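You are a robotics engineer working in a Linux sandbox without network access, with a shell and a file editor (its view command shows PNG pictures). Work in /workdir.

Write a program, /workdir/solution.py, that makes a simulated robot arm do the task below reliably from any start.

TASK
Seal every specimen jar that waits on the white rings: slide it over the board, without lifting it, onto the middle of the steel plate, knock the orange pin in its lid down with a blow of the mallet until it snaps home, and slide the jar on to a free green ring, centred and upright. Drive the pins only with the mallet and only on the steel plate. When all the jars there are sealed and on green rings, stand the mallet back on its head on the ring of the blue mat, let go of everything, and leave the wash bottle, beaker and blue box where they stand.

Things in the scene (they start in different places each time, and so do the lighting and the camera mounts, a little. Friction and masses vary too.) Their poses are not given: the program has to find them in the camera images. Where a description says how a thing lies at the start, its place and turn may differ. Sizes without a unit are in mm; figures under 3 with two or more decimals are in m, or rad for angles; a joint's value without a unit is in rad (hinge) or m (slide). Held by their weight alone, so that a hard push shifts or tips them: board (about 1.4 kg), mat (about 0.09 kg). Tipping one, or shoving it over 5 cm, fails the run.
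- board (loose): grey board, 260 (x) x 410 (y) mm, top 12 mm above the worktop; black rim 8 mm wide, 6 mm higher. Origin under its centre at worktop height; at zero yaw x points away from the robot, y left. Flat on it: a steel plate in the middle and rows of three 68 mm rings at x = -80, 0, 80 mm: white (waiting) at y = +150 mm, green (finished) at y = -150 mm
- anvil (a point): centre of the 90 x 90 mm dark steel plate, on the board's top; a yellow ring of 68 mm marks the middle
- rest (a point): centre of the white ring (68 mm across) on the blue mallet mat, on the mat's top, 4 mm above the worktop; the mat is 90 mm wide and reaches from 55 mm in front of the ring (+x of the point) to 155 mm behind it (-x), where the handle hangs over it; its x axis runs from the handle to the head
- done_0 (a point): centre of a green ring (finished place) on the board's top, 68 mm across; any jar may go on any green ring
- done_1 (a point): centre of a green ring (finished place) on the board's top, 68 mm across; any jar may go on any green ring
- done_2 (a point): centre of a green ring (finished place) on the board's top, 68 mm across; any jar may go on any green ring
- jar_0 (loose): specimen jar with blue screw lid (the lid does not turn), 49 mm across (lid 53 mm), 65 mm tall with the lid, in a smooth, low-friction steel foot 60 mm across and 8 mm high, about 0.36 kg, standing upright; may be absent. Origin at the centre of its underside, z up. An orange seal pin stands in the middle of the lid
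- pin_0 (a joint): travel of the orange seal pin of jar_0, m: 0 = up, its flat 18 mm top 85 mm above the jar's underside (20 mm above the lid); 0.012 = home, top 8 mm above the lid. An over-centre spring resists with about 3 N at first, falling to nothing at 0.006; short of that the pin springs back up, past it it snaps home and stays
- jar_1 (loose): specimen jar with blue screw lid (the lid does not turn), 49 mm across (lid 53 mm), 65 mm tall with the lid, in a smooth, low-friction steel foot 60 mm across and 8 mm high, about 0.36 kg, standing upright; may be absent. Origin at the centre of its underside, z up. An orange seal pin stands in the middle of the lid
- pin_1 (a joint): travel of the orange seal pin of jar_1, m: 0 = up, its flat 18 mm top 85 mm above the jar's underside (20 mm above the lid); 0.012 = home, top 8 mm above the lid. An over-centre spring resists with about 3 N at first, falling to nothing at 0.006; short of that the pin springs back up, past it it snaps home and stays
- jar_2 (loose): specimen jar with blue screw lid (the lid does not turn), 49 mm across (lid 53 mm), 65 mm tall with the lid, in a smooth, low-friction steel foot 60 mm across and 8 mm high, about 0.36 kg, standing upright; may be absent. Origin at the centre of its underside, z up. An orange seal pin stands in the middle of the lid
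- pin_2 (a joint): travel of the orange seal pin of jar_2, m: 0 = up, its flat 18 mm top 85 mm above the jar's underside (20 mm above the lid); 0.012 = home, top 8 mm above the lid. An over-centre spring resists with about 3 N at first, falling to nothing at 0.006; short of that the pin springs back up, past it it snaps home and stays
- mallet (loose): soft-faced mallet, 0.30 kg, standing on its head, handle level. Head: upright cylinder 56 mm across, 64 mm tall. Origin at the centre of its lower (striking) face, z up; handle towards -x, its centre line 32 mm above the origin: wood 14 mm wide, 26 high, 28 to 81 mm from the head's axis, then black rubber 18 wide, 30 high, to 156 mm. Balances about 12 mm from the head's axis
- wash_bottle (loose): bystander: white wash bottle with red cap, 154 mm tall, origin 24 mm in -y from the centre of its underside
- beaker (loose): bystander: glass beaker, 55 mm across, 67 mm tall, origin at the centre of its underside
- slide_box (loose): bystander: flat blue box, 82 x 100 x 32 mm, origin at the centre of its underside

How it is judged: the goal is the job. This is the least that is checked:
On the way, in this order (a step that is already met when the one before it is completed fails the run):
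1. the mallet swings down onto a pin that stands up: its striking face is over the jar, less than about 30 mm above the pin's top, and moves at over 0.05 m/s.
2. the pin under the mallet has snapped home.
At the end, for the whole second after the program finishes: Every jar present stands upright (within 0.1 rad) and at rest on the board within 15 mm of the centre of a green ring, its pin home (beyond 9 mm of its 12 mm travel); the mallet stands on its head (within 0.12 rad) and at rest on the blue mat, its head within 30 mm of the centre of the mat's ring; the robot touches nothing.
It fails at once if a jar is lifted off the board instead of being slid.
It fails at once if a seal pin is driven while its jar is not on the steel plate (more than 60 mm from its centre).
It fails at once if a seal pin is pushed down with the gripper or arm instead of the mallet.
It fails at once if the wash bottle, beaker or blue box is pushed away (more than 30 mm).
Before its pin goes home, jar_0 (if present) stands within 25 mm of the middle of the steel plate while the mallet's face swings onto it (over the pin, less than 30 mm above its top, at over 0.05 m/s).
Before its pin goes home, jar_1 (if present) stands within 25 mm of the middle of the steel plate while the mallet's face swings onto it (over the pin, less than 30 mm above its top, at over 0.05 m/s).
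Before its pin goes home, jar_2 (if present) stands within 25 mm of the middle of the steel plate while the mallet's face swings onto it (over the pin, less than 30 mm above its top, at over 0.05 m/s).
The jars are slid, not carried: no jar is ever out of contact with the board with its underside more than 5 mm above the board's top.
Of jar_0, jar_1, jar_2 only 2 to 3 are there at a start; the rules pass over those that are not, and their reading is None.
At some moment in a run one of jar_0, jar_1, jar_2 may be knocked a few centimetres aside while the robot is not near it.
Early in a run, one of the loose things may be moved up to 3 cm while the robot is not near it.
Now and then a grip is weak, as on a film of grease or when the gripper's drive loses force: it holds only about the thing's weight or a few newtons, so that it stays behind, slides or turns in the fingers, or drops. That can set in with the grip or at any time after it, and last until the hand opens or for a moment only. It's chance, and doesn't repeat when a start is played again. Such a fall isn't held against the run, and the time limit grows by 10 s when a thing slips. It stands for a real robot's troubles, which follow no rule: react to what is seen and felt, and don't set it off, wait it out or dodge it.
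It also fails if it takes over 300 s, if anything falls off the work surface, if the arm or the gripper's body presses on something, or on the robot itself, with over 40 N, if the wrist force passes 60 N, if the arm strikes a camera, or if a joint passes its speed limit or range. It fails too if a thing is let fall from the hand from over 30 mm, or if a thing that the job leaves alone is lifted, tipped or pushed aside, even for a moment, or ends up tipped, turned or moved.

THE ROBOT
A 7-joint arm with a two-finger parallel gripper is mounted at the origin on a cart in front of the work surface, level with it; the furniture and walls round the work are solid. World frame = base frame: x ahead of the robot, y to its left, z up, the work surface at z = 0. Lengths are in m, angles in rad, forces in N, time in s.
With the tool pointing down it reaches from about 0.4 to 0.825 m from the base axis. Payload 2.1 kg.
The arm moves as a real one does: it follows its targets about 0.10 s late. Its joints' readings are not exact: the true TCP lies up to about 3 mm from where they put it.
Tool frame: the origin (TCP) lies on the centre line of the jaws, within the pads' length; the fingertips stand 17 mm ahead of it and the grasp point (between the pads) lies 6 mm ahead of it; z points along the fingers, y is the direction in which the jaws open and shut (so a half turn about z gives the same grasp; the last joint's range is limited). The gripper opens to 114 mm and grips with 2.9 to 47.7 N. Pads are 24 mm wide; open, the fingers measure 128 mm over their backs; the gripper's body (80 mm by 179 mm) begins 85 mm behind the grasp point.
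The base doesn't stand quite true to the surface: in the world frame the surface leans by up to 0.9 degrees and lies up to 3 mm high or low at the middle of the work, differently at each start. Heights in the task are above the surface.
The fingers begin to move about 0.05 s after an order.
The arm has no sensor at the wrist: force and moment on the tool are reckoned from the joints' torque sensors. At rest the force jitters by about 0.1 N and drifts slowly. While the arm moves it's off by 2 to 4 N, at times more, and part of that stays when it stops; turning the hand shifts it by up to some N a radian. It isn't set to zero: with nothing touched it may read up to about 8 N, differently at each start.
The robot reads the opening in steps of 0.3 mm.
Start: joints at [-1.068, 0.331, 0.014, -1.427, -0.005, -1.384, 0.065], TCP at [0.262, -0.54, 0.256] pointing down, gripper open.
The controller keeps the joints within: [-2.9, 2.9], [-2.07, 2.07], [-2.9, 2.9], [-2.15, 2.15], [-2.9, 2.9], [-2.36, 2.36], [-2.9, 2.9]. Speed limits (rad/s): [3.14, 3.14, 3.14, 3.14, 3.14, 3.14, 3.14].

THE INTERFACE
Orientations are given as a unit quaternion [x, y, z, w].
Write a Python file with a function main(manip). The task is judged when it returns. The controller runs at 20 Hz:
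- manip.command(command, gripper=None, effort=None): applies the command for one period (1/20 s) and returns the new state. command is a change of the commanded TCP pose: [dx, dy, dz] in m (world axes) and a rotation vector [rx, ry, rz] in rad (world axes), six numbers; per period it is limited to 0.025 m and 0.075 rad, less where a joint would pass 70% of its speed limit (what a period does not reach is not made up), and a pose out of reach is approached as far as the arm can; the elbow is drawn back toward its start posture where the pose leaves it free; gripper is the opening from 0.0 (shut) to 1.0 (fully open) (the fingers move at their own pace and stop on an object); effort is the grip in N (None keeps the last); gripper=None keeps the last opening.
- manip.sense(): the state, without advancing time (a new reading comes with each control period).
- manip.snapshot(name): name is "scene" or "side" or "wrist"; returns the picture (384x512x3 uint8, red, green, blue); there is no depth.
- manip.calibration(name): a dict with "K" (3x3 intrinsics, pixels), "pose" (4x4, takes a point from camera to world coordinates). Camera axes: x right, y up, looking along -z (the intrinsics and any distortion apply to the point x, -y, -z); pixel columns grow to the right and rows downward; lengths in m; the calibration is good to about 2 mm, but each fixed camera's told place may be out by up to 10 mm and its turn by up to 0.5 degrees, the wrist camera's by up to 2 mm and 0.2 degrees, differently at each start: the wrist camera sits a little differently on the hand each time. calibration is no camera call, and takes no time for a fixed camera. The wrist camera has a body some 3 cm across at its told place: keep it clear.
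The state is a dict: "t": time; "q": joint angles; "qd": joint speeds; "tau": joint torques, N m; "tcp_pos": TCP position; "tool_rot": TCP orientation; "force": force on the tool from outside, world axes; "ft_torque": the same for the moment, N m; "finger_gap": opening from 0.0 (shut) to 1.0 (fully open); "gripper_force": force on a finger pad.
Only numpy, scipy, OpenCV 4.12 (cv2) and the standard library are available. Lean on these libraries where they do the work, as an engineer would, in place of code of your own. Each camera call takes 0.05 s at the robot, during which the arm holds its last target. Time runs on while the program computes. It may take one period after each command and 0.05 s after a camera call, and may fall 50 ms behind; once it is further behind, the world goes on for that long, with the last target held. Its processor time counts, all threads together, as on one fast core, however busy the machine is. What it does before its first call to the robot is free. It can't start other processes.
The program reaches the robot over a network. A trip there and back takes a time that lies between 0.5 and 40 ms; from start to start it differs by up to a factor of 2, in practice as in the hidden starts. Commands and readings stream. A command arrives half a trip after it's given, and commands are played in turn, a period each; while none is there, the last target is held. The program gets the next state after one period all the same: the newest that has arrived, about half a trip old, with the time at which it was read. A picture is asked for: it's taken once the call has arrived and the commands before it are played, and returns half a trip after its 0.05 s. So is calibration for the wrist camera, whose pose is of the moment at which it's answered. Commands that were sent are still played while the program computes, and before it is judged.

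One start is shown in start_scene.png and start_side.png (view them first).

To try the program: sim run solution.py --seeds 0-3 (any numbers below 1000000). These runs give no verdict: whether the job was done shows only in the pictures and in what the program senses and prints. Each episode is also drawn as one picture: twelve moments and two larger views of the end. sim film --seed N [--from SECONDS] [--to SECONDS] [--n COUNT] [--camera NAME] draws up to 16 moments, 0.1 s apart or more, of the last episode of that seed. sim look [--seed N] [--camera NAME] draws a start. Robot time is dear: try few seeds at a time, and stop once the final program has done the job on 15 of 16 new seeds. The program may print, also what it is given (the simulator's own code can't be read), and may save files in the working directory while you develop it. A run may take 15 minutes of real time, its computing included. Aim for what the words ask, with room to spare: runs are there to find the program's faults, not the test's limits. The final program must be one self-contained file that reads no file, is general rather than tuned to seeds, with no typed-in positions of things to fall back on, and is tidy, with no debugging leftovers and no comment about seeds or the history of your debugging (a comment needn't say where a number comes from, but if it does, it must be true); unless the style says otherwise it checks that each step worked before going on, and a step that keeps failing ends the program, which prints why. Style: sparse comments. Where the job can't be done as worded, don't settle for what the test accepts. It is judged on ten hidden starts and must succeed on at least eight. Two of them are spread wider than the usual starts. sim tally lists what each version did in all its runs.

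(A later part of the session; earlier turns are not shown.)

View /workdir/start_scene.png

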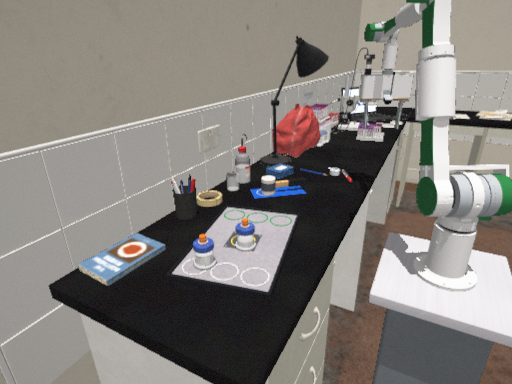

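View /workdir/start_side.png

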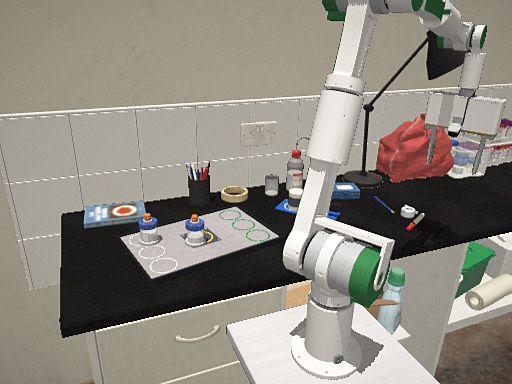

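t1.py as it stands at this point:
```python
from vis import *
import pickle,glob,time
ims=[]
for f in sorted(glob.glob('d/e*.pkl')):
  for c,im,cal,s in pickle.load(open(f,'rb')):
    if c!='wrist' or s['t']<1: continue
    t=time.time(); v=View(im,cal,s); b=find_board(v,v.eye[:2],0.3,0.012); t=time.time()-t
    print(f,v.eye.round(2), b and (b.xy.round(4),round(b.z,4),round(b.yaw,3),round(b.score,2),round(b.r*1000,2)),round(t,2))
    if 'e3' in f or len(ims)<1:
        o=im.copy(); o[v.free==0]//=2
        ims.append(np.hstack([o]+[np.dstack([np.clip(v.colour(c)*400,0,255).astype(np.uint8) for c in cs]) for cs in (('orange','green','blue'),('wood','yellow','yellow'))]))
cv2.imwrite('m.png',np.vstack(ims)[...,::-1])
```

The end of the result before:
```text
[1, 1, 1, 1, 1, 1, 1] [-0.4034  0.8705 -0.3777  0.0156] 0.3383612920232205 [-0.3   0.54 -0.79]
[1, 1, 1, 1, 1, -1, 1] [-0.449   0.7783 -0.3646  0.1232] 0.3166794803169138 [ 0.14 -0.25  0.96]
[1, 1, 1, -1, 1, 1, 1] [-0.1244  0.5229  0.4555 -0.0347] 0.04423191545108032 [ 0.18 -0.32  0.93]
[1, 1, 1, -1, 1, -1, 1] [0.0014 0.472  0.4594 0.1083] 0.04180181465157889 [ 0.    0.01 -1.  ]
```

```bash
cd /workdir; cat > t2.py <<'E'
import pickle,glob,numpy as np
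from scipy.spatial.transform import Rotation as R
from scipy.optimize import least_squares
S=[s for f in glob.glob('d/e*.pkl') for c,im,cal,s in pickle.load(open(f,'rb'))]
sg=[1,1,1,-1,1,-1,1]
def fk(q,v):
    d3,d5,d7,a0,a1,a2,a3,b1,b2=v
    T=R.identity(); p=np.zeros(3)
    for i,(ax,off) in enumerate(zip('zyzyzyz',[(a0,0,0),(0,0,0),(a1,b1,d3),(0,0,0),(a2,b2,d5),(a3,0,0),(0,0,d7)])):
        T=T*R.from_euler(ax,q[i]*sg[i]); p=p+T.apply(off)
    return p
r=least_squares(lambda v:np.r_[np.concatenate([fk(s['q'],v)-s['tcp_pos'] for s in S]),v[3:]*1e-3],[.4,.4,.1,0,0,0,0,0,0])
print(r.x.round(4),np.abs(r.fun).max())
for z in (.03,.05,.07,.1,.14,.2,.3):
  for pitch in (0,.15):
    f=lambda q2:fk([0,q2[0],0,-2.15,0,-(np.pi+pitch-2.15-q2[0]),0],r.x)
    q=least_squares(lambda q:f(q)[2]-z,[.3]).x
    print(z,pitch,q,f(q))
E
python3 t2.py
```

```text
[ 0.4055  0.4502  0.0195  0.0294  0.0159  0.0204  0.0161 -0.0331 -0.0024] 0.008188074792826572
0.03 0 [0.23444074] [ 0.4174342 -0.0355068  0.03     ]
0.03 0.15 [0.24091795] [ 0.41501443 -0.0355068   0.03      ]
0.05 0 [0.18477603] [ 0.41447918 -0.0355068   0.04999999]
0.05 0.15 [0.19129984] [ 0.41219213 -0.0355068   0.04999999]
0.07 0 [0.1346798] [ 0.41049633 -0.0355068   0.07      ]
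0.07 0.15 [0.14126788] [ 0.40834543 -0.0355068   0.07      ]
0.1 0 [0.05841404] [ 0.40252367 -0.0355068   0.1       ]
0.1 0.15 [0.06513514] [ 0.40058613 -0.0355068   0.1       ]
0.14 0 [-0.04623553] [ 0.38791305 -0.0355068   0.13999999]
0.14 0.15 [-0.03925545] [ 0.38628532 -0.0355068   0.13999999]
0.2 0 [-0.21310535] [ 0.35621977 -0.0355068   0.2       ]
0.2 0.15 [-0.20548729] [ 0.35515005 -0.0355068   0.2       ]
0.3 0 [-0.54601289] [ 0.26566758 -0.0355068   0.3       ]
0.3 0.15 [-0.53570294] [ 0.26621618 -0.0355068   0.3       ]
```

```bash
cd /workdir; cat > e4.py <<'E'
import numpy as np, cv2, pickle, time, os
from scipy.spatial.transform import Rotation as R
def main(m):
    np.set_printoptions(precision=4,suppress=True)
    s=m.sense(); out=[]
    def go(P,Rg,T,g=None):
        s=m.sense();p=np.array(s['tcp_pos']); r=R.from_quat(s['tool_rot'])
        n=int(T*20); rv=(Rg*r.inv()).as_rotvec(); d=np.array(P)-p; u0=0
        for i in range(1,n+1):
            u=i/n; u=u*u*(3-2*u); s=m.command(np.r_[d,rv]*(u-u0),g); u0=u; out.append(s)
        for i in range(5): s=m.command(np.zeros(6))
        print(s['t'],s['tcp_pos'],np.hypot(*s['tcp_pos'][:2]),(R.from_quat(s['tool_rot'])*Rg.inv()).as_rotvec(),np.array(s['q']))
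    D=R.from_rotvec([np.pi,0,0]); a=0.62; u=np.array([np.cos(a),np.sin(a)]); Z=R.from_rotvec([0,0,a])
    go([.5,-.1,.25],D,1.8); go([*u*.48,.2],Z*D,1.6); go([*u*.46,.05],Z*D,1.)
    go([*u*.40,.05],Z*D,1.);go([*u*.36,.05],Z*D,.7)
    go([*u*.36,.05],Z*R.from_rotvec([0,.15,0])*D,1.)
    go([*u*.33,.05],Z*R.from_rotvec([0,.3,0])*D,1.)
    pickle.dump(out,open('d/kin.pkl','wb'))
E
sim run e4.py --seeds 0 | grep -v drawn
```

```text
seed 0: ran (11.15 s)
  peaks (forces smoothed over 0.04 s; joint_speed as a share of its limit): {'wrist_N': 1.46, 'joint_speed': 0.43}
  printed:
    2.05 [ 0.4962 -0.1017  0.2545] 0.5065338082344171 [-0.0058 -0.0051 -0.0015] [-0.3855  0.0978  0.2862 -1.7166 -0.0338 -1.3257 -0.091 ]
    3.9 [0.3902 0.2786 0.2001] 0.47948516727093266 [ 0.0003  0.0005 -0.0011] [ 0.33    0.068   0.3953 -1.8764 -0.0274 -1.2027  0.1154]
    5.15 [0.3749 0.2674 0.05  ] 0.46045812598955294 [-0.     -0.0005  0.0013] [ 0.5182  0.2298  0.2064 -2.0731 -0.063  -0.844   0.1399]
    6.4 [0.3265 0.2329 0.0508] 0.4010712721592352 [ 0.0032 -0.0028 -0.0006] [ 0.9166  0.1853 -0.2211 -2.1453  0.0566 -0.8121  0.041 ]
    7.35 [0.2933 0.2091 0.0493] 0.36023725823090713 [-0.0011 -0.0003  0.0022] [ 1.5179  0.3068 -0.859  -2.1479  0.3179 -0.8158 -0.1614]
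    8.6 [0.292  0.2084 0.05  ] 0.3587385469984778 [-0.0022  0.0031 -0.0029] [ 1.4013  0.4076 -0.7973 -2.0454  0.3469 -0.992  -0.2112]
    9.85 [0.2686 0.1918 0.05  ] 0.33007013198793667 [ 0.0001 -0.0001  0.0001] [ 1.3586  0.4587 -0.7708 -2.0167  0.3403 -1.1229 -0.2269]
1 run
```

```bash
cd /workdir; cat > solution.py <<'E'
"""Seal specimen jars: slide each onto the plate, strike its pin, slide it to a green ring."""
from dataclasses import dataclass

import cv2
import numpy as np
from scipy.ndimage import convolve1d, gaussian_filter1d
from scipy.optimize import least_squares, linear_sum_assignment
from scipy.spatial.transform import Rotation

PERIOD = 0.05
TIP = 0.017
FULL_OPEN = 0.114
FINGER_THICK, FINGER_WIDE = 0.007, 0.024

BOARD_TOP, RIM_HIGH = 0.012, 0.006
BOARD_INSIDE = np.array([0.122, 0.197])
RING_R = 0.034
# Far ring first: the near side stays open for the mallet.
GREEN = np.array([[0.08, -0.15], [0.0, -0.15], [-0.08, -0.15]])
WHITE = GREEN * [1, -1]
FOOT_R, LID_R, LID_BOTTOM, LID_TOP = 0.030, 0.0265, 0.051, 0.065
PIN_R, PIN_UP, PIN_HOME = 0.009, 0.085, 0.073
MAT_TOP, MAT_FRONT, MAT_BACK, MAT_HALF = 0.004, 0.055, 0.155, 0.045
HEAD_R, HEAD_H = 0.028, 0.064
HANDLE_END, HANDLE_HALF, WOOD_TOP = 0.156, 0.009, 0.045

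OPENING = 0.078
JAR_GRIP, MALLET_GRIP = 4.0, 20.0
JAR_TCP = 0.044 + TIP
MALLET_TCP = 0.020 + TIP
HOVER = PIN_UP + 0.02 + TIP
CENTRED = 0.007
AIM_OFFSET = np.array([-0.072, -0.055])
TRIES = 5


class Failed(Exception):
    pass


class Mishap(Exception):
    """A step went wrong in a way that a fresh look and another try may mend."""


def rot(a):
    return np.array([[np.cos(a), -np.sin(a)], [np.sin(a), np.cos(a)]])


def unit(a):
    return np.stack([np.cos(a), np.sin(a)], -1)


def wrap(a, period=2 * np.pi):
    return (a + period / 2) % period - period / 2


def norm(v):
    return np.linalg.norm(v, axis=-1)


def grid(centre, half, step):
    n = round(half / step)
    axis = np.arange(-n, n + 1) * step
    return np.stack(np.meshgrid(axis, axis, indexing="ij"), -1) + centre


def peak(score):
    return np.unravel_index(score.argmax(), score.shape)


def segment_distance(p, a, b):
    d = b - a
    t = np.clip(((p - a) * d).sum(-1) / ((d * d).sum(-1) + 1e-12), 0, 1)
    return norm(p - a - t[..., None] * d)


@dataclass
class Frame:
    xy: np.ndarray
    z: float
    yaw: float

    def world(self, p):
        return self.xy + np.asarray(p) @ rot(self.yaw).T

    def local(self, p):
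        return (np.asarray(p) - self.xy) @ rot(self.yaw)


@dataclass(eq=False)
class Jar:
    xy: np.ndarray
    sealed: bool = False


# ---------------------------------------------------------------- vision

class View:
    """A wrist picture with its geometry; `free` masks out the hand."""

    def __init__(self, image, calibration, state):
        self.rgb = image.astype(np.float32)
        self.K = np.array(calibration["K"])
        pose = np.array(calibration["pose"])
        self.R, self.eye = pose[:3, :3] * [1, -1, -1], pose[:3, 3]
        self.tcp = np.array(state["tcp_pos"])
        tool = Rotation.from_quat(state["tool_rot"])
        half = state["finger_gap"] * FULL_OPEN / 2
        self.free = np.ones(image.shape[:2], np.float32)
        self.free[int(0.755 * len(image)):] = 0
        for side in (-1, 1):
            box = (-0.015, 0.015), side * (half + np.array([-0.003, 0.011])), (TIP + 0.002, -0.08)
            px = self.project(self.tcp + tool.apply(np.reshape(np.meshgrid(*box), (3, -1)).T))
            cv2.fillConvexPoly(self.free, cv2.convexHull(px.astype(np.int32)), 0)

    def colour(self, name):
        r, g, b = cv2.split(cv2.GaussianBlur(self.rgb, (0, 0), 0.7))
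        excess = {
            "green": lambda: g - np.maximum(r, b),
            "yellow": lambda: np.minimum(r, g) - b - np.abs(r - g),
            "blue": lambda: b - r,
            "orange": lambda: np.minimum(r - b, 2.5 * (r - g)),
            "wood": lambda: np.minimum(r - b, 2.5 * np.minimum(r - g, g - b)),
        }[name]()
        return excess / (np.maximum(np.maximum(r, g), b) + 25) * self.free

    def whiteness(self):
        r, g, b = cv2.split(self.rgb)
        return np.minimum(np.minimum(r, g), b) / 255

    def project(self, points):
        p = (points - self.eye) @ self.R @ self.K.T
        return p[..., :2] / p[..., 2:]

    def hit(self, px, z):
        d = np.c_[px, np.ones(len(px))] @ np.linalg.inv(self.K).T @ self.R.T
        return self.eye[:2] + d[:, :2] * ((z - self.eye[2]) / d[:, 2])[:, None]

    def pixel(self, xy, z):
        return self.project(np.concatenate([xy, np.broadcast_to(z, xy.shape[:-1])[..., None]], -1))

    def sample(self, channel, xy, z):
        return cv2.remap(channel, self.pixel(xy, z).astype(np.float32), None, cv2.INTER_LINEAR)

    def trace(self, channel, xy, z, normals, span, least):
        """Pixels of the steepest fall of `channel` along each normal, and which are sound."""
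        offsets = np.linspace(-span, span, 41)
        lines = xy[:, None] + normals[:, None] * offsets[:, None]
        z = np.broadcast_to(z, len(xy))
        profile = self.sample(channel, lines, z[:, None])
        fall = -gaussian_filter1d(profile, 1.5, axis=1, order=1, mode="nearest")
        window = np.abs(np.arange(41) - fall.argmax(1)[:, None]) <= 4
        weight = np.maximum(fall, 0) * window + 1e-9
        edge = xy + normals * (weight @ offsets / weight.sum(1))[:, None]
        sound = (weight.sum(1) > least) & (self.sample(self.free, lines, z[:, None]).min(1) > 0.99)
        return self.pixel(edge, z), sound


def robust_fit(misfit, start, scale):
    return least_squares(misfit, start, loss="cauchy", f_scale=scale, max_nfev=20).x


def find_board(view, near, reach, z):
    """Match the green rings and the yellow one, then refine place, height and yaw."""
    step, margin = 0.002, 90
    xy = grid(near, reach + margin * step, step)
    green, yellow = view.colour("green"), view.colour("yellow")
    off = np.abs(norm(grid(0, 0.046, step)) - RING_R)
    ring, flank = np.exp(-(off / 0.003) ** 2), np.exp(-((off - 0.008) / 0.002) ** 2)
    kernel = ring / ring.sum() - flank / flank.sum()
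    g, y = (cv2.filter2D(view.sample(np.clip(c, 0, 0.2), xy, z), -1, kernel) for c in (green, yellow))

    def inner(a, i=0, j=0):
        return a[margin + i:len(a) - margin + i, margin + j:len(a) - margin + j]

    matches = []
    for yaw in np.arange(-1.2, 1.2, 0.02):
        total = inner(y) + sum(inner(g, *ij) for ij in np.round(GREEN @ rot(yaw).T / step).astype(int))
        matches.append((total.max(), Frame(inner(xy)[peak(total)], z, yaw)))
    score, rough = max(matches, key=lambda m: m[0])
    if score < 0.15:
        return None
    px, centres, weights = [], [], []
    for centre, channel in zip([*GREEN, np.zeros(2)], (green, green, green, yellow)):
        p = np.argwhere(channel > 0.08)[:, ::-1]
        p = p[np.abs(norm(rough.local(view.hit(p, z)) - centre) - RING_R) < 0.007]
        px.append(p)
        centres.append(np.tile(centre, (len(p), 1)))
        weights.append(np.minimum(channel[p[:, 1], p[:, 0]] / 0.25, 1))
    px, centres, weights = map(np.concatenate, (px, centres, weights))
    v = robust_fit(lambda v: weights * (norm(Frame(v[:2], *v[2:]).local(view.hit(px, v[2])) - centres) - RING_R),
                   [*rough.xy, z, rough.yaw], 0.003)
    return Frame(v[:2], *v[2:])


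def find_jars(view, near, reach, z):
    """Centres of the blue lids with an orange pin; z is the height that the jars stand on."""
    step = 0.002
    xy = grid(near, reach + 0.04, step)
    blue, orange = view.colour("blue"), view.colour("orange")
    radius = norm(grid(0, 0.036, step))
    disc, around = radius < LID_R, (radius > LID_R + 0.002) & (radius < 0.036)
    pin = view.sample(orange, xy, z + PIN_HOME) > 0.4
    lid = (view.sample(blue, xy, z + (LID_TOP + LID_BOTTOM) / 2) > 0.25) | pin
    score = cv2.filter2D(lid.astype(np.float32), -1, disc / disc.sum() - 0.5 * around / around.sum())
    score *= cv2.dilate(pin.astype(np.uint8), np.ones((9, 9))) * (norm(xy - near) < reach)
    normals = unit(np.linspace(0, 2 * np.pi, 64, endpoint=False))
    found = []
    while score.max() > 0.4:
        centre = xy[peak(score)]
        score[norm(xy - centre) < 0.045] = 0
        for span in (0.007, 0.004):
            # The outline is the lid's top edge on the far side and its bottom edge on the near side.
            heights = z + np.where(normals @ (centre - view.eye[:2]) > 0, LID_TOP, LID_BOTTOM)
            px, sound = view.trace(blue, centre + LID_R * normals, heights, normals, span, 0.12)
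            if sound.sum() < 24:
                break
            edge = view.hit(px, heights)[sound]
            centre = robust_fit(lambda c: norm(edge - c) - LID_R, centre, 0.0007)
        else:
            found.append(centre)
    return found


def pin_height(view, centre, z):
    """Height of the pin's top above the jar's underside, from its parallax against the lid."""
    away = centre - view.eye[:2]
    distance = norm(away)
    p = view.hit(np.argwhere(view.colour("orange") > 0.35)[:, ::-1], z + LID_TOP)
    p = p[segment_distance(p, centre, centre + 0.15 * away) < 1.6 * PIN_R]
    if len(p) < 30 or distance < 0.04:
        return None
    furthest = np.sort((p - view.eye[:2]) @ away / distance)[-2]
    return LID_TOP + (view.eye[2] - z - LID_TOP) * (1 - (distance + PIN_R) / furthest)


def fit_head(view, centre, z, spans):
    """(x, y, z) of the striking face from the head's white top; None if that isn't there."""
    normals = unit(np.linspace(0, 2 * np.pi, 72, endpoint=False))
    white = view.whiteness()
    v = np.r_[centre, z]
    for span in spans:
        px, sound = view.trace(white, v[:2] + HEAD_R * normals, v[2] + HEAD_H, normals, span, 0.06)
        if sound.sum() < 16:
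            return None

        def misfit(v):
            return np.r_[norm(view.hit(px[sound], v[2] + HEAD_H) - v[:2]) - HEAD_R, 0.02 * (v[2] - z)]

        v = robust_fit(misfit, v, 0.0005)
    return v if (np.abs(misfit(v)) < 0.001).sum() >= 16 else None


def find_mallet(view, near, reach, z):
    """The standing mallet: a white disc with a wooden handle leading away from it."""
    step = 0.002
    xy = grid(near, reach + 0.04, step)
    white = view.sample(view.whiteness() * view.free, xy, z + HEAD_H)
    slope = np.stack(np.gradient(cv2.GaussianBlur(white, (0, 0), 0.8)), -1)
    slope /= norm(slope)[..., None] + 0.03
    offsets = grid(0, 0.036, step)
    ring = np.exp(-((norm(offsets) - HEAD_R) / 0.002) ** 2)
    kernel = -offsets / HEAD_R * (ring / ring.sum())[..., None]
    score = sum(cv2.filter2D(slope[..., i], -1, kernel[..., i]) for i in (0, 1))
    score *= (cv2.erode(white, (norm(offsets) < 0.021).astype(np.uint8)) > 0.22) * (norm(xy - near) < reach)
    wood = view.colour("wood")
    angles = np.linspace(-np.pi, np.pi, 180, endpoint=False)
    spokes = -unit(angles)[:, None] * np.linspace(0.045, 0.075, 12)[:, None]
    while score.max() > 0.2:
        centre = xy[peak(score)]
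        score[norm(xy - centre) < 0.015] = 0
        face = fit_head(view, centre, z, (0.005, 0.003))
        if face is None:
            continue
        centre = view.hit(view.project(face[None] + [0, 0, HEAD_H]), z + HEAD_H)[0]
        share = (view.sample(wood, centre + spokes, z + WOOD_TOP - 0.006) > 0.12).mean(1)
        if share.max() > 0.6 and share.mean() < 0.15:
            direction = share ** 2 @ unit(angles)
            return Frame(centre, z, np.arctan2(direction[1], direction[0]))
    return None


def fit_mat(view, mat):
    """Refine the mat's frame (origin at its ring) on its blue outline."""
    along, across = np.linspace(-MAT_BACK + 0.01, MAT_FRONT - 0.01, 24), np.linspace(-0.036, 0.036, 14)
    points = np.array([(x, s * MAT_HALF) for s in (-1, 1) for x in along]
                      + [(x, y) for x in (MAT_FRONT, -MAT_BACK) for y in across])
    normals = np.repeat([[0, -1], [0, 1], [1, 0], [-1, 0]], [24, 24, 14, 14], axis=0)
    blue = view.colour("blue")
    for span in (0.009, 0.004):
        px, sound = view.trace(blue, mat.world(points), mat.z, normals @ rot(mat.yaw).T, span, 0.15)
        if sound[:48].sum() < 14 or sound[48:].sum() < 5:
            return None
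        edge = view.hit(px, mat.z)
        v = robust_fit(lambda v: ((Frame(v[:2], 0, v[2]).local(edge) - points) * normals).sum(1)[sound],
                       [*mat.xy, mat.yaw], 0.0015)
        mat = Frame(v[:2], mat.z, v[2])
    return mat


def find_mat(view, near, reach):
    step = 0.003
    xy = grid(near.xy, reach + 0.18, step)
    blue = view.sample(view.colour("blue"), xy, near.z) > 0.4
    image = (blue - 0.35 * view.sample(view.free, xy, near.z)).astype(np.float32)
    offsets = grid(0, 0.18, step)
    matches = []
    for yaw in near.yaw + np.arange(-0.8, 0.8, 0.04):
        p = offsets @ rot(yaw)
        out = np.maximum(np.maximum(p[..., 0] - MAT_FRONT, -MAT_BACK - p[..., 0]), np.abs(p[..., 1]) - MAT_HALF)
        kernel = (np.abs(out) < 0.012) * -np.sign(out) / (np.abs(out) < 0.012).sum()
        score = cv2.filter2D(image, -1, kernel) * (norm(xy - near.xy) < reach)
        matches.append((score.max(), Frame(xy[peak(score)], near.z, yaw)))
    score, rough = max(matches, key=lambda m: m[0])
    return fit_mat(view, rough) if score > 0.15 else None


# ---------------------------------------------------------------- motion

class Arm:
    """Moves the tool, pointing down, through poses (x, y, z, yaw)."""

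    def __init__(self, manip):
        self.manip = manip
        self.state = manip.sense()
        ahead = Rotation.from_quat(self.state["tool_rot"]).apply([1, 0, 0])
        self.pose = np.r_[self.state["tcp_pos"], np.arctan2(ahead[1], ahead[0])]

    @property
    def gap(self):
        return self.state["finger_gap"] * FULL_OPEN

    def step(self, pose, **hand):
        d = pose - self.pose
        self.state = self.manip.command(np.r_[d[:3], 0, 0, d[3]], **hand)
        self.pose = np.array(pose, float)

    def wait(self, seconds):
        for _ in range(round(seconds / PERIOD)):
            self.step(self.pose)

    def follow(self, *poses, speed=0.3, ramp=7, limit=20.0, watch=None):
        """Run through the poses; stops and returns False if the force changes by `limit`."""
        corners = np.array([self.pose, *poses], float)
        legs = np.diff(corners, axis=0)
        times = np.r_[0, np.cumsum(np.maximum(norm(legs[:, :3]) / speed, np.abs(legs[:, 3]) / 0.9) + 1e-6)]
        ticks = np.arange(1 - ramp // 2, times[-1] / PERIOD + ramp // 2 + 1) * PERIOD
        track = np.stack([np.interp(ticks, times, c) for c in corners.T], 1)
        window = np.hanning(ramp + 2)[1:-1]
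        rest = np.array(self.state["force"])
        for pose in convolve1d(track, window / window.sum(), axis=0, mode="nearest"):
            self.step(pose)
            if norm(self.state["force"] - rest) > limit:
                self.back_off()
                return False
            if watch:
                watch()
        return True

    def go(self, *poses, **options):
        if not self.follow(*poses, **options):
            raise Mishap("the hand met something on its way")

    def back_off(self):
        """Take back the part of the motion that the arm hasn't made yet."""
        d = np.r_[self.state["tcp_pos"] - self.pose[:3], 0]
        self.step(self.pose + d * min(1, 0.02 / (norm(d) + 1e-9)))
        self.wait(0.15)

    def rise(self, z, **options):
        if self.pose[2] < z:
            self.go([*self.pose[:2], z, self.pose[3]], **options)

    def travel(self, xy, z, yaw, above):
        """Go to a pose, moving sideways no lower than `above`."""
        goal = [*xy, z, yaw]
        if self.pose[2] < above - 0.005:
            self.go([*self.pose[:2], above + 0.015, self.pose[3]], goal, limit=30.0)
        else:
            self.go(goal, limit=30.0)
        self.settle()

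    def settle(self):
        """Come to rest and make up for whatever the controller left out of the motion."""
        self.wait(0.25)
        for _ in range(4):
            wanted = Rotation.from_euler("xz", [np.pi, self.pose[3]])
            turn = (wanted * Rotation.from_quat(self.state["tool_rot"]).inv()).as_rotvec()
            shift = self.pose[:3] - self.state["tcp_pos"]
            if norm(shift) < 0.003 and norm(turn) < 0.008:
                return
            n = 3 + int(max(norm(shift) / 0.005, norm(turn) / 0.02))
            for _ in range(n):
                self.state = self.manip.command(np.r_[shift, turn] / n)
            self.wait(0.3)
        if norm(self.pose[:3] - self.state["tcp_pos"]) > 0.008:
            raise Failed(f"the arm can't reach {self.pose.round(3)}")

    def fingers(self, gap, effort=None, wait=True):
        self.step(self.pose, gripper=gap / FULL_OPEN, effort=effort)
        gaps = []
        while wait and len(gaps) < 40 and (len(gaps) < 5 or np.ptp(gaps[-3:]) > 0.0004):
            self.step(self.pose)
            gaps.append(self.gap)

    def look(self):
        image = self.manip.snapshot("wrist")
        return View(image, self.manip.calibration("wrist"), self.state)


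def route(start, goal, vias, trouble):
    """Cheapest way by one of `vias` or straight; `trouble` rates points (way, point, xy) along the ways."""
    vias = np.vstack([(start + goal) / 2, vias])[:, None]
    u = np.linspace(0, 1, 16)[:, None]
    points = np.concatenate([start + (vias - start) * u, vias + (goal - vias) * u], 1)
    pieces = norm(np.diff(points, axis=1))
    cost = (pieces * (1 + trouble(points)[:, 1:])).sum(1)
    best = cost.argmin()
    return vias[best, 0], cost[best], points[best]


def finger_clearance(centre, yaw, others):
    """Least gap between the open fingers around `centre` and other jars' lids."""
    gaps = [1.0]
    for p in others:
        q = np.abs((p - centre) @ rot(yaw)) - [0, (OPENING + FINGER_THICK) / 2]
        gaps.append(norm(np.maximum(np.abs(q) - [FINGER_WIDE / 2, FINGER_THICK / 2], 0)) - LID_R)
    return min(gaps)


# ---------------------------------------------------------------- the job

class Job:
    def __init__(self, manip):
        self.arm = Arm(manip)
        self.board = self.mat = self.mallet = None
        self.jars = []
        self.mallet_home = False
        self.extra_depth = 0.0

    @property
    def hover(self):
        return self.board.z + HOVER

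    def survey(self):
        """Find the board, mallet and mat from high over the middle of the arm's reach."""
        for y in (-0.05, -0.2, 0.1):
            self.arm.travel((0.52, y), 0.42, 0.0, 0.2)
            view = self.arm.look()
            self.board = self.board or find_board(view, view.eye[:2], 0.3, BOARD_TOP)
            if self.board and not self.mat:
                z = self.board.z - BOARD_TOP + MAT_TOP
                self.mallet = find_mallet(view, view.eye[:2], 0.5, z)
                self.mat = self.mallet and find_mat(view, self.mallet, 0.07)
            if self.mat:
                self.mallet_home = True
                return
        raise Failed("can't find the " + ("mallet on its mat" if self.board else "board"))

    def overview(self):
        """Look at the whole board and update it and the jars."""
        self.arm.fingers(FULL_OPEN, wait=False)
        for back, z in ((-0.065, 0.29), (-0.09, 0.38), (-0.03, 0.38)):
            self.arm.travel(self.board.world((back, 0)), self.board.z + z, self.board.yaw, self.hover)
            view = self.arm.look()
            board = find_board(view, self.board.xy, 0.06, self.board.z)
            if board is None:
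                continue
            self.board = board
            seen = [p for p in find_jars(view, board.xy, 0.24, board.z)
                    if (np.abs(board.local(p)) < BOARD_INSIDE).all()]
            if not max(2, len(self.jars)) <= len(seen) <= 3:
                continue
            known = np.reshape([j.xy for j in self.jars], (-1, 1, 2))
            rows, columns = linear_sum_assignment(np.sqrt(norm(known - np.array(seen))))
            for row, column in zip(rows, columns):
                self.jars[row].xy = seen[column]
            self.jars += [Jar(p) for i, p in enumerate(seen) if i not in columns]
            return
        raise Failed("can't see the board with every jar standing on it")

    def inspect(self, view, jar):
        """Update a jar's place and the state of its pin from a close view."""
        seen = find_jars(view, jar.xy, 0.045, self.board.z)
        if not seen:
            raise Mishap("the jar isn't where it was")
        jar.xy = min(seen, key=lambda p: norm(p - jar.xy))
        height = pin_height(view, jar.xy, self.board.z)
        if height is None:
            raise Mishap("can't see the jar's pin")
        jar.sealed = height < (PIN_UP + PIN_HOME) / 2
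        print(f"DBG {self.arm.state['t']:.1f} jar {self.board.local(jar.xy).round(4)} pin {height:.4f}")

    def others(self, jar):
        return [j.xy for j in self.jars if j is not jar]

    def jar_route(self, jar, goal):
        def trouble(points):
            close = [2 * FOOT_R + 0.02 - norm(points - p) for p in self.others(jar)]
            close.append((np.abs(self.board.local(points)) + FOOT_R + 0.01 - BOARD_INSIDE).max(-1))
            return ((np.maximum(close, 0) / 0.008) ** 3).sum(0)

        vias = grid(0, 0.165, 0.015).reshape(-1, 2)
        return route(jar.xy, goal, self.board.world(vias[np.abs(vias[:, 0]) < 0.095]), trouble)

    def slide(self, jar, goal):
        arm, others, sealed = self.arm, self.others(jar), jar.sealed
        heading = np.arctan2(*(goal - jar.xy)[::-1])

        def awkwardness(yaw):
            # Jaws along the way push the jar with a pad's face instead of dragging it by friction.
            room = min(finger_clearance(p, yaw, others) for p in (jar.xy, goal))
            return (abs(wrap(yaw + np.pi / 2 - heading, np.pi)) * min(1, norm(goal - jar.xy) / 0.04)
                    + 0.3 * abs(yaw - self.board.yaw) + 200 * max(0, 0.012 - room))

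        yaw = min(self.board.yaw + np.linspace(-1.5, 1.5, 31), key=awkwardness)
        arm.fingers(OPENING, wait=False)
        arm.travel(jar.xy, self.hover, yaw, self.hover)
        before = jar.xy
        self.inspect(arm.look(), jar)
        if jar.sealed != sealed or norm(jar.xy - before) > 0.012:
            raise Mishap("the jar isn't as it was last seen")
        z = self.board.z + JAR_TCP
        arm.go([*jar.xy, self.hover - 0.01, yaw], [*jar.xy, z, yaw], speed=0.12, limit=12.0)
        arm.fingers(0, JAR_GRIP)

        def holding():
            if abs(arm.gap - 2 * LID_R) > 0.008:
                raise Mishap("the jar isn't between the fingers")

        holding()
        # The hand sinks faster than the surface can lean, so the light grip only ever presses the jar down.
        via = self.jar_route(jar, goal)[0]
        sink = 0.001 + 0.017 * np.cumsum([0, norm(via - jar.xy), norm(goal - via)])
        try:
            arm.go(*[[*p, z - s, yaw] for p, s in zip((jar.xy, via, goal), sink)], speed=0.09, watch=holding)
            arm.wait(0.3)
        finally:
            jar.xy = np.array(arm.state["tcp_pos"][:2])
        arm.fingers(OPENING)

    # The mallet is held by the sides of its head, about its balance point, and carried low.

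    def locate_mallet(self):
        arm = self.arm
        for z, reach in ((self.hover + 0.02, 0.06), (0.33, 0.25)):
            yaw = np.clip(self.mallet.yaw, -2.0, 2.0)
            arm.travel(self.mallet.world((-0.03, 0)), z, yaw, self.hover)
            view = arm.look()
            seen = find_mallet(view, self.mallet.xy, reach, self.mallet.z)
            if seen:
                z = self.ground(seen.xy)
                self.mallet = find_mallet(view, seen.xy, 0.02, z) or seen
                if norm(self.mallet.xy - self.mat.xy) < 0.08:
                    self.mat = find_mat(view, self.mat, 0.045) or self.mat
                self.mallet_home = (norm(self.mallet.xy - self.mat.xy) < 0.01
                                    and abs(wrap(self.mallet.yaw - self.mat.yaw)) < 0.2)
                print(f"DBG {arm.state['t']:.1f} mallet {self.mallet} mat {self.mat}")
                return
        raise Failed("can't find the mallet standing on its head")

    def ground(self, xy):
        if (np.abs(self.board.local(xy)) < BOARD_INSIDE + 0.02).all():
            return self.board.z
        return self.mat.z - MAT_TOP * (norm(xy - self.mat.xy) > 0.1)

    def take_mallet(self):
        arm = self.arm
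        arm.fingers(OPENING, wait=False)
        self.locate_mallet()
        mallet = self.mallet
        self.twist = max((0, 0.35, -0.35, 0.7, -0.7), key=lambda t: min(
            0.008, finger_clearance(mallet.xy, mallet.yaw - t, self.others(None))))
        yaw = mallet.yaw - self.twist
        arm.go([*mallet.xy, self.hover - 0.01, yaw], speed=0.2)
        arm.go([*mallet.xy, mallet.z + MALLET_TCP, yaw], speed=0.13, limit=12.0)
        self.mallet_home = False
        arm.fingers(0, MALLET_GRIP)
        self.hand_view = arm.look()
        self.held = fit_head(self.hand_view, self.hand_view.tcp[:2], mallet.z, (0.007, 0.003))
        print(f"DBG {arm.state['t']:.1f} gap {arm.gap:.4f} held {self.held - self.hand_view.tcp if self.held is not None else None}")
        if abs(arm.gap - 2 * HEAD_R) > 0.005 or self.held is None:
            raise Mishap("the mallet isn't between the fingers")
        self.face = self.held - self.hand_view.tcp
        self.face[:2] = self.face[:2] @ rot(yaw)
        self.checked = arm.state["t"]

    def feel_mallet(self):
        if self.arm.gap < 2 * HEAD_R - 0.008:
            raise Mishap("the mallet fell from the fingers")

    def see_mallet(self):
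        """Compare the head's place in the picture with its place when it was gripped."""
        self.feel_mallet()
        self.hand_view.rgb = self.arm.manip.snapshot("wrist").astype(np.float32)
        now = fit_head(self.hand_view, self.held[:2], self.held[2], (0.004,))
        self.checked = self.arm.state["t"]
        if now is None or norm(now - self.held) > 0.0015: print(f"DBG {self.checked:.1f} shift", None if now is None else (now - self.held).round(4))
        if now is None or norm(now - self.held) > 0.005:
            raise Mishap("the mallet slid in the fingers")

    def watch_mallet(self):
        self.feel_mallet()
        if self.arm.state["t"] - self.checked > 0.5:
            self.see_mallet()

    def hand_pose(self, xy, z, yaw):
        """Tool pose that puts the striking face at (xy, z) with the mallet at `yaw`."""
        yaw = yaw - self.twist
        return [*(xy - rot(yaw) @ self.face[:2]), z - self.face[2], yaw]

    def mallet_clearance(self, heads, yaws):
        ends = heads - HANDLE_END * unit(yaws)
        return np.min([np.minimum(norm(heads - p) - HEAD_R - FINGER_THICK,
                                  segment_distance(p, heads, ends) - HANDLE_HALF) - FOOT_R
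                       for p in self.others(None)], 0)

    def carry(self, goal, yaw):
        """Take the held mallet to `goal`: just above the rim if the jars leave a way, else over them."""
        start, turned = self.arm.pose[:2], self.arm.pose[3] + self.twist
        yaws = np.interp(np.arange(32), [0, 15, 16, 31], [turned, (turned + yaw) / 2, (turned + yaw) / 2, yaw])

        def trouble(points):
            return ((np.maximum(0.02 - self.mallet_clearance(points, yaws), 0) / 0.006) ** 3
                    + (np.maximum(0.41 - norm(points), 0) / 0.02) ** 2)

        vias = self.board.world(grid((0, -0.14), 0.14, 0.02).reshape(-1, 2))
        via, _, points = route(start, goal, vias, trouble)
        clear = self.mallet_clearance(points, yaws).min() > 0.006
        z = self.board.z + (RIM_HIGH + 0.013 if clear else PIN_UP + 0.015)
        print(f"DBG carry via {self.board.local(via).round(3)} clear {self.mallet_clearance(points, yaws).min():.3f}")
        lifted = self.hand_pose(start, z, turned)[2]
        if self.arm.pose[2] < lifted - 0.003:
            self.arm.rise(lifted, speed=0.15, watch=self.feel_mallet)
            self.see_mallet()
        self.arm.go(self.hand_pose(via, z, yaws[15]), self.hand_pose(goal, z, yaw),
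                    speed=0.2, limit=14.0, watch=self.watch_mallet)
        self.arm.settle()
        self.see_mallet()
        return z

    def set_down(self):
        """Lower the mallet where it is until it stands, and let go."""
        arm = self.arm
        xy, yaw = arm.pose[:2], arm.pose[3]
        if arm.gap > HEAD_R:
            z = self.ground(xy) - self.face[2]
            if arm.follow([*xy, min(z + 0.012, arm.pose[2]), yaw], speed=0.15, limit=9.0):
                arm.follow([*xy, z - 0.004, yaw], speed=0.035, ramp=3, limit=6.0)
        arm.fingers(OPENING)
        self.mallet = Frame(xy, self.ground(xy), yaw + self.twist)

    def blow(self, jar, stand, yaw, low):
        arm = self.arm
        high = self.board.z + PIN_UP + 0.035
        home = self.board.z + PIN_HOME - self.extra_depth
        raised, poised = self.hand_pose(stand, high, yaw), self.hand_pose(jar.xy, high, yaw)
        arm.go(raised, watch=self.feel_mallet)
        self.see_mallet()
        try:
            arm.go(poised, speed=0.25, watch=self.feel_mallet)
            arm.wait(0.1)
            self.see_mallet()
            if arm.follow(self.hand_pose(jar.xy, home, yaw), speed=0.3, ramp=1, limit=20.0):
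                arm.wait(0.15)
        finally:
            if arm.gap > HEAD_R:
                arm.go(poised, raised, ramp=5, limit=40.0, watch=self.feel_mallet)
        self.see_mallet()
        arm.go(self.hand_pose(stand, low, yaw), speed=0.25, watch=self.feel_mallet)
        arm.wait(0.25)

    def strike(self, jar):
        """With the mallet in hand: stand beside the plate, aim, strike and look at the pin."""
        plate = self.board.xy

        def room(yaw):
            stand = plate + rot(yaw) @ AIM_OFFSET
            handle = [segment_distance(p, plate, plate - HANDLE_END * unit(yaw)) - 0.025 for p in self.others(jar)]
            return min(0.015, self.mallet_clearance(stand, yaw), *handle)

        yaw = max(self.board.yaw + np.array([0, 0.25, -0.25, 0.5, -0.5]), key=room)
        stand = plate + rot(yaw) @ AIM_OFFSET
        low = self.carry(stand, yaw)
        self.inspect(self.arm.look(), jar)
        for _ in range(TRIES):
            if norm(jar.xy - plate) > 0.012:
                print("the jar has left the middle of the plate")
                return
            if not jar.sealed:
                self.blow(jar, stand, yaw, low)
                self.inspect(self.arm.look(), jar)
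            if jar.sealed:
                return
            self.extra_depth = min(self.extra_depth + 0.003, 0.009)
        raise Failed("the pin won't go home")

    def use_mallet(self, jar):
        """Take the mallet, strike `jar` (if any) and stand the mallet on its ring."""
        self.take_mallet()
        try:
            if jar:
                self.strike(jar)
            self.carry(self.mat.xy, self.mat.yaw)
        finally:
            self.set_down()
        self.locate_mallet()

    def free_ring(self, jar, rings):
        """The ring that the jar is nearly on, else the first that no other jar is near."""
        rings = self.board.world(rings)
        room = [min(norm(r - p) for p in self.others(jar)) for r in rings]
        best = max(range(3), key=lambda i: (min(room[i], 2 * FOOT_R + 0.008), norm(rings[i] - jar.xy) < 0.05))
        return rings[best]

    def next_step(self):
        """(name, action) of the next thing to do, or None when the job is done."""
        plate = self.board.xy
        waiting = [j for j in self.jars if not j.sealed]
        astray = [j for j in self.jars if j.sealed and norm(self.board.world(GREEN) - j.xy).min() > CENTRED]
        jar = min(waiting, key=lambda j: self.jar_route(j, plate)[1], default=None)
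        ready = jar and not astray and norm(jar.xy - plate) < CENTRED
        if ready:
            return "strike", lambda: self.use_mallet(jar)
        if not self.mallet_home:
            return "return the mallet", lambda: self.use_mallet(None)
        if astray:
            jar = min(astray, key=lambda j: norm(self.board.world(GREEN) - j.xy).min())
            return "slide to a green ring", lambda: self.slide(jar, self.free_ring(jar, GREEN))
        if jar is None:
            return None
        for other in waiting:
            if other is not jar and norm(other.xy - plate) < 2 * FOOT_R + 0.003:
                return "clear the plate", lambda: self.slide(other, self.free_ring(other, WHITE))
        return "slide to the plate", lambda: self.slide(jar, plate)

    def run(self):
        self.survey()
        tries = {}
        while True:
            self.overview()
            print(f"DBG {self.arm.state['t']:.1f} {self.board}", [(self.board.local(j.xy).round(4), bool(j.sealed)) for j in self.jars])
            step = self.next_step()
            if step is None:
                return
            name, action = step
            key = name, sum(j.sealed for j in self.jars)
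            tries[key] = tries.get(key, 0) + 1
            if tries[key] > TRIES:
                raise Failed(f"'{name}' failed {TRIES} times")
            print(f"{self.arm.state['t']:5.1f} s: {name}")
            try:
                action()
            except Mishap as mishap:
                print(f"{self.arm.state['t']:5.1f} s: {mishap}")
                self.arm.fingers(OPENING)


def main(manip):
    job = Job(manip)
    try:
        job.run()
        print(f"done: {len(job.jars)} jars sealed and on green rings, mallet on its ring")
    except (Failed, Mishap) as reason:
        print(f"gave up: {reason}")
E
cat > mk.py <<'E'
# builds dev.py = solution.py + recorder (+ optional fault injection file)
import sys
src=open('solution.py').read()
src+='''

import pickle, time, traceback
_main=main
class Rec:
    def __init__(s,m): s.m=m; s.states=[]; s.pics=[]; s.cmd=np.zeros(6); s.last=m.sense()
    def sense(s): return s.m.sense()
    def command(s,c,gripper=None,effort=None):
        s.cmd=s.cmd+c; s.last=s.m.command(c,gripper,effort); s.states.append((s.cmd,s.last)); return s.last
    def snapshot(s,n):
        im=s.m.snapshot(n); s.pics.append([n,im,None,s.last]); return im
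    def calibration(s,n):
        c=s.m.calibration(n); s.pics[-1][2]=c; return c
def main(m):
    np.set_printoptions(suppress=True,legacy='1.25',precision=4)
    r=Rec(m)
    try: _main(r)
    except Exception: print(traceback.format_exc())
    k='%06d'%int(abs(m.calibration('scene')['pose'][0][3])*1e6); print('log',k)
    pickle.dump((r.states,r.pics),open('d/r_%s.pkl'%k,'wb'))
'''
for f in sys.argv[1:]: src+=open(f).read()
open('dev.py','w').write(src)
E
cat > t1.py <<'E'
from solution import *
import pickle,glob,time
np.set_printoptions(suppress=True,legacy='1.25',precision=4)
ims=[]
for f in sorted(glob.glob('d/e*.pkl')):
  for c,im,cal,s in pickle.load(open(f,'rb')):
    if c!='wrist' or s['t']<1: continue
    t=time.time(); v=View(im,cal,s); b=find_board(v,v.eye[:2],0.3,0.012); z=b.z if b else .012
    J=find_jars(v,b.xy,.24,z) if b else []
    m=find_mallet(v,v.eye[:2],.5,z-.008); mat=m and find_mat(v,m,.07); t=time.time()-t
    print(f,round(z,4),[pin_height(v,j,z) and round(pin_height(v,j,z),4) for j in J],m and mat and (mat.xy,mat.local(m.xy),round(m.yaw-mat.yaw,2)),round(t,2))
    o=cv2.resize(im,None,fx=2,fy=2)
    def poly(p,z,col): cv2.polylines(o,[((v.pixel(p,z)*2+.5)*16).astype(np.int32)],True,col,1,cv2.LINE_AA,4)
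    C=unit(np.linspace(0,6.283,40))
    for j in J: poly(j+C*LID_R,z+LID_TOP,(255,0,0)); poly(j+C*PIN_R,z+PIN_UP,(0,0,0))
    if m: poly(m.xy+C*HEAD_R,m.z+HEAD_H,(255,0,0)); poly(m.world([[0,0],[-.156,0]]),m.z+.045,(255,0,0))
    if mat: poly(mat.xy+C*RING_R,mat.z,(255,0,255)); poly(mat.world([[.055,.045],[.055,-.045],[-.155,-.045],[-.155,.045]]),mat.z,(255,255,0))
    ims.append(o[100:560])
cv2.imwrite('m.png',np.vstack([np.hstack([ims[a],ims[b]]) for a,b in ((0,3),(7,11),(16,17))])[...,::-1])
E
python3 t1.py
```

View /workdir/m.png

```text
d/e1_105751.pkl 0.0156 [0.0823] (array([ 0.4656, -0.3903]), array([0.0039, 0.0033]), 0.15) 0.38
d/e1_105751.pkl 0.0136 [0.0816, 0.0786] (array([ 0.4671, -0.3879]), array([0.0033, 0.0006]), 0.1) 0.3
d/e1_129837.pkl 0.0157 [0.0789] (array([ 0.5814, -0.3425]), array([0.0121, 0.0111]), -0.01) 0.33
d/e1_129837.pkl 0.0142 [0.0806, 0.0802] (array([ 0.5833, -0.3399]), array([0.0122, 0.0103]), -0.03) 0.33
d/e2_221870206.pkl 0.01 [0.0809, 0.0811, 0.0821] (array([ 0.5364, -0.3446]), array([-0.0073,  0.0019]), -0.01) 0.33
d/e2_221870567.pkl 0.0113 [0.0785, 0.0788] (array([ 0.5174, -0.3018]), array([ 0.0054, -0.0058]), -0.06) 0.37
d/e2_221872227.pkl 0.0101 [0.0808, 0.0781, 0.0802] (array([ 0.5278, -0.396 ]), array([ 0.0071, -0.0077]), -0.21) 0.36
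d/e2_221872436.pkl 0.015 [0.0797, 0.0794, 0.0797] (array([ 0.4574, -0.2516]), array([-0.01  ,  0.0008]), -0.01) 0.37
d/e2_221878394.pkl 0.0185 [0.0825, 0.0801, 0.0811] (array([ 0.5851, -0.282 ]), array([0.    , 0.0054]), -0.15) 0.33
d/e2_221879034.pkl 0.0135 [0.0814, 0.0799, None] (array([ 0.4609, -0.312 ]), array([-0.0105, -0.0087]), -0.07) 0.33
d/e2_221881617.pkl 0.0133 [0.0811, 0.0772] (array([ 0.536 , -0.3443]), array([-0.0121, -0.0092]), -0.09) 0.34
d/e2_221881827.pkl 0.0133 [0.0836, 0.0811] (array([ 0.5594, -0.336 ]), array([0.0118, 0.009 ]), 0.06) 0.33
d/e2_221885860.pkl 0.0127 [0.0732, 0.0787] (array([ 0.5267, -0.4046]), array([ 0.0107, -0.0019]), -0.13) 0.34
d/e2_221887520.pkl 0.0092 [0.0779, 0.0794, 0.0808] (array([ 0.5008, -0.3916]), array([-0.0054,  0.0007]), 0.06) 0.34
d/e2_221889129.pkl 0.0154 [0.081, 0.0783, 0.0845] (array([ 0.4881, -0.4027]), array([-0.0124,  0.0007]), 0.0) 0.38
d/e2_221889821.pkl 0.0147 [0.0792, 0.0811] (array([ 0.4801, -0.3243]), array([ 0.004 , -0.0129]), -0.05) 0.36
d/e3.pkl 0.012 [] (array([ 0.5359, -0.3454]), array([-0.0061,  0.0031]), 0.03) 0.3
d/e3.pkl 0.0096 [0.0829, 0.0803] None 0.48
d/e3.pkl 0.01 [0.0842] None 0.65
```

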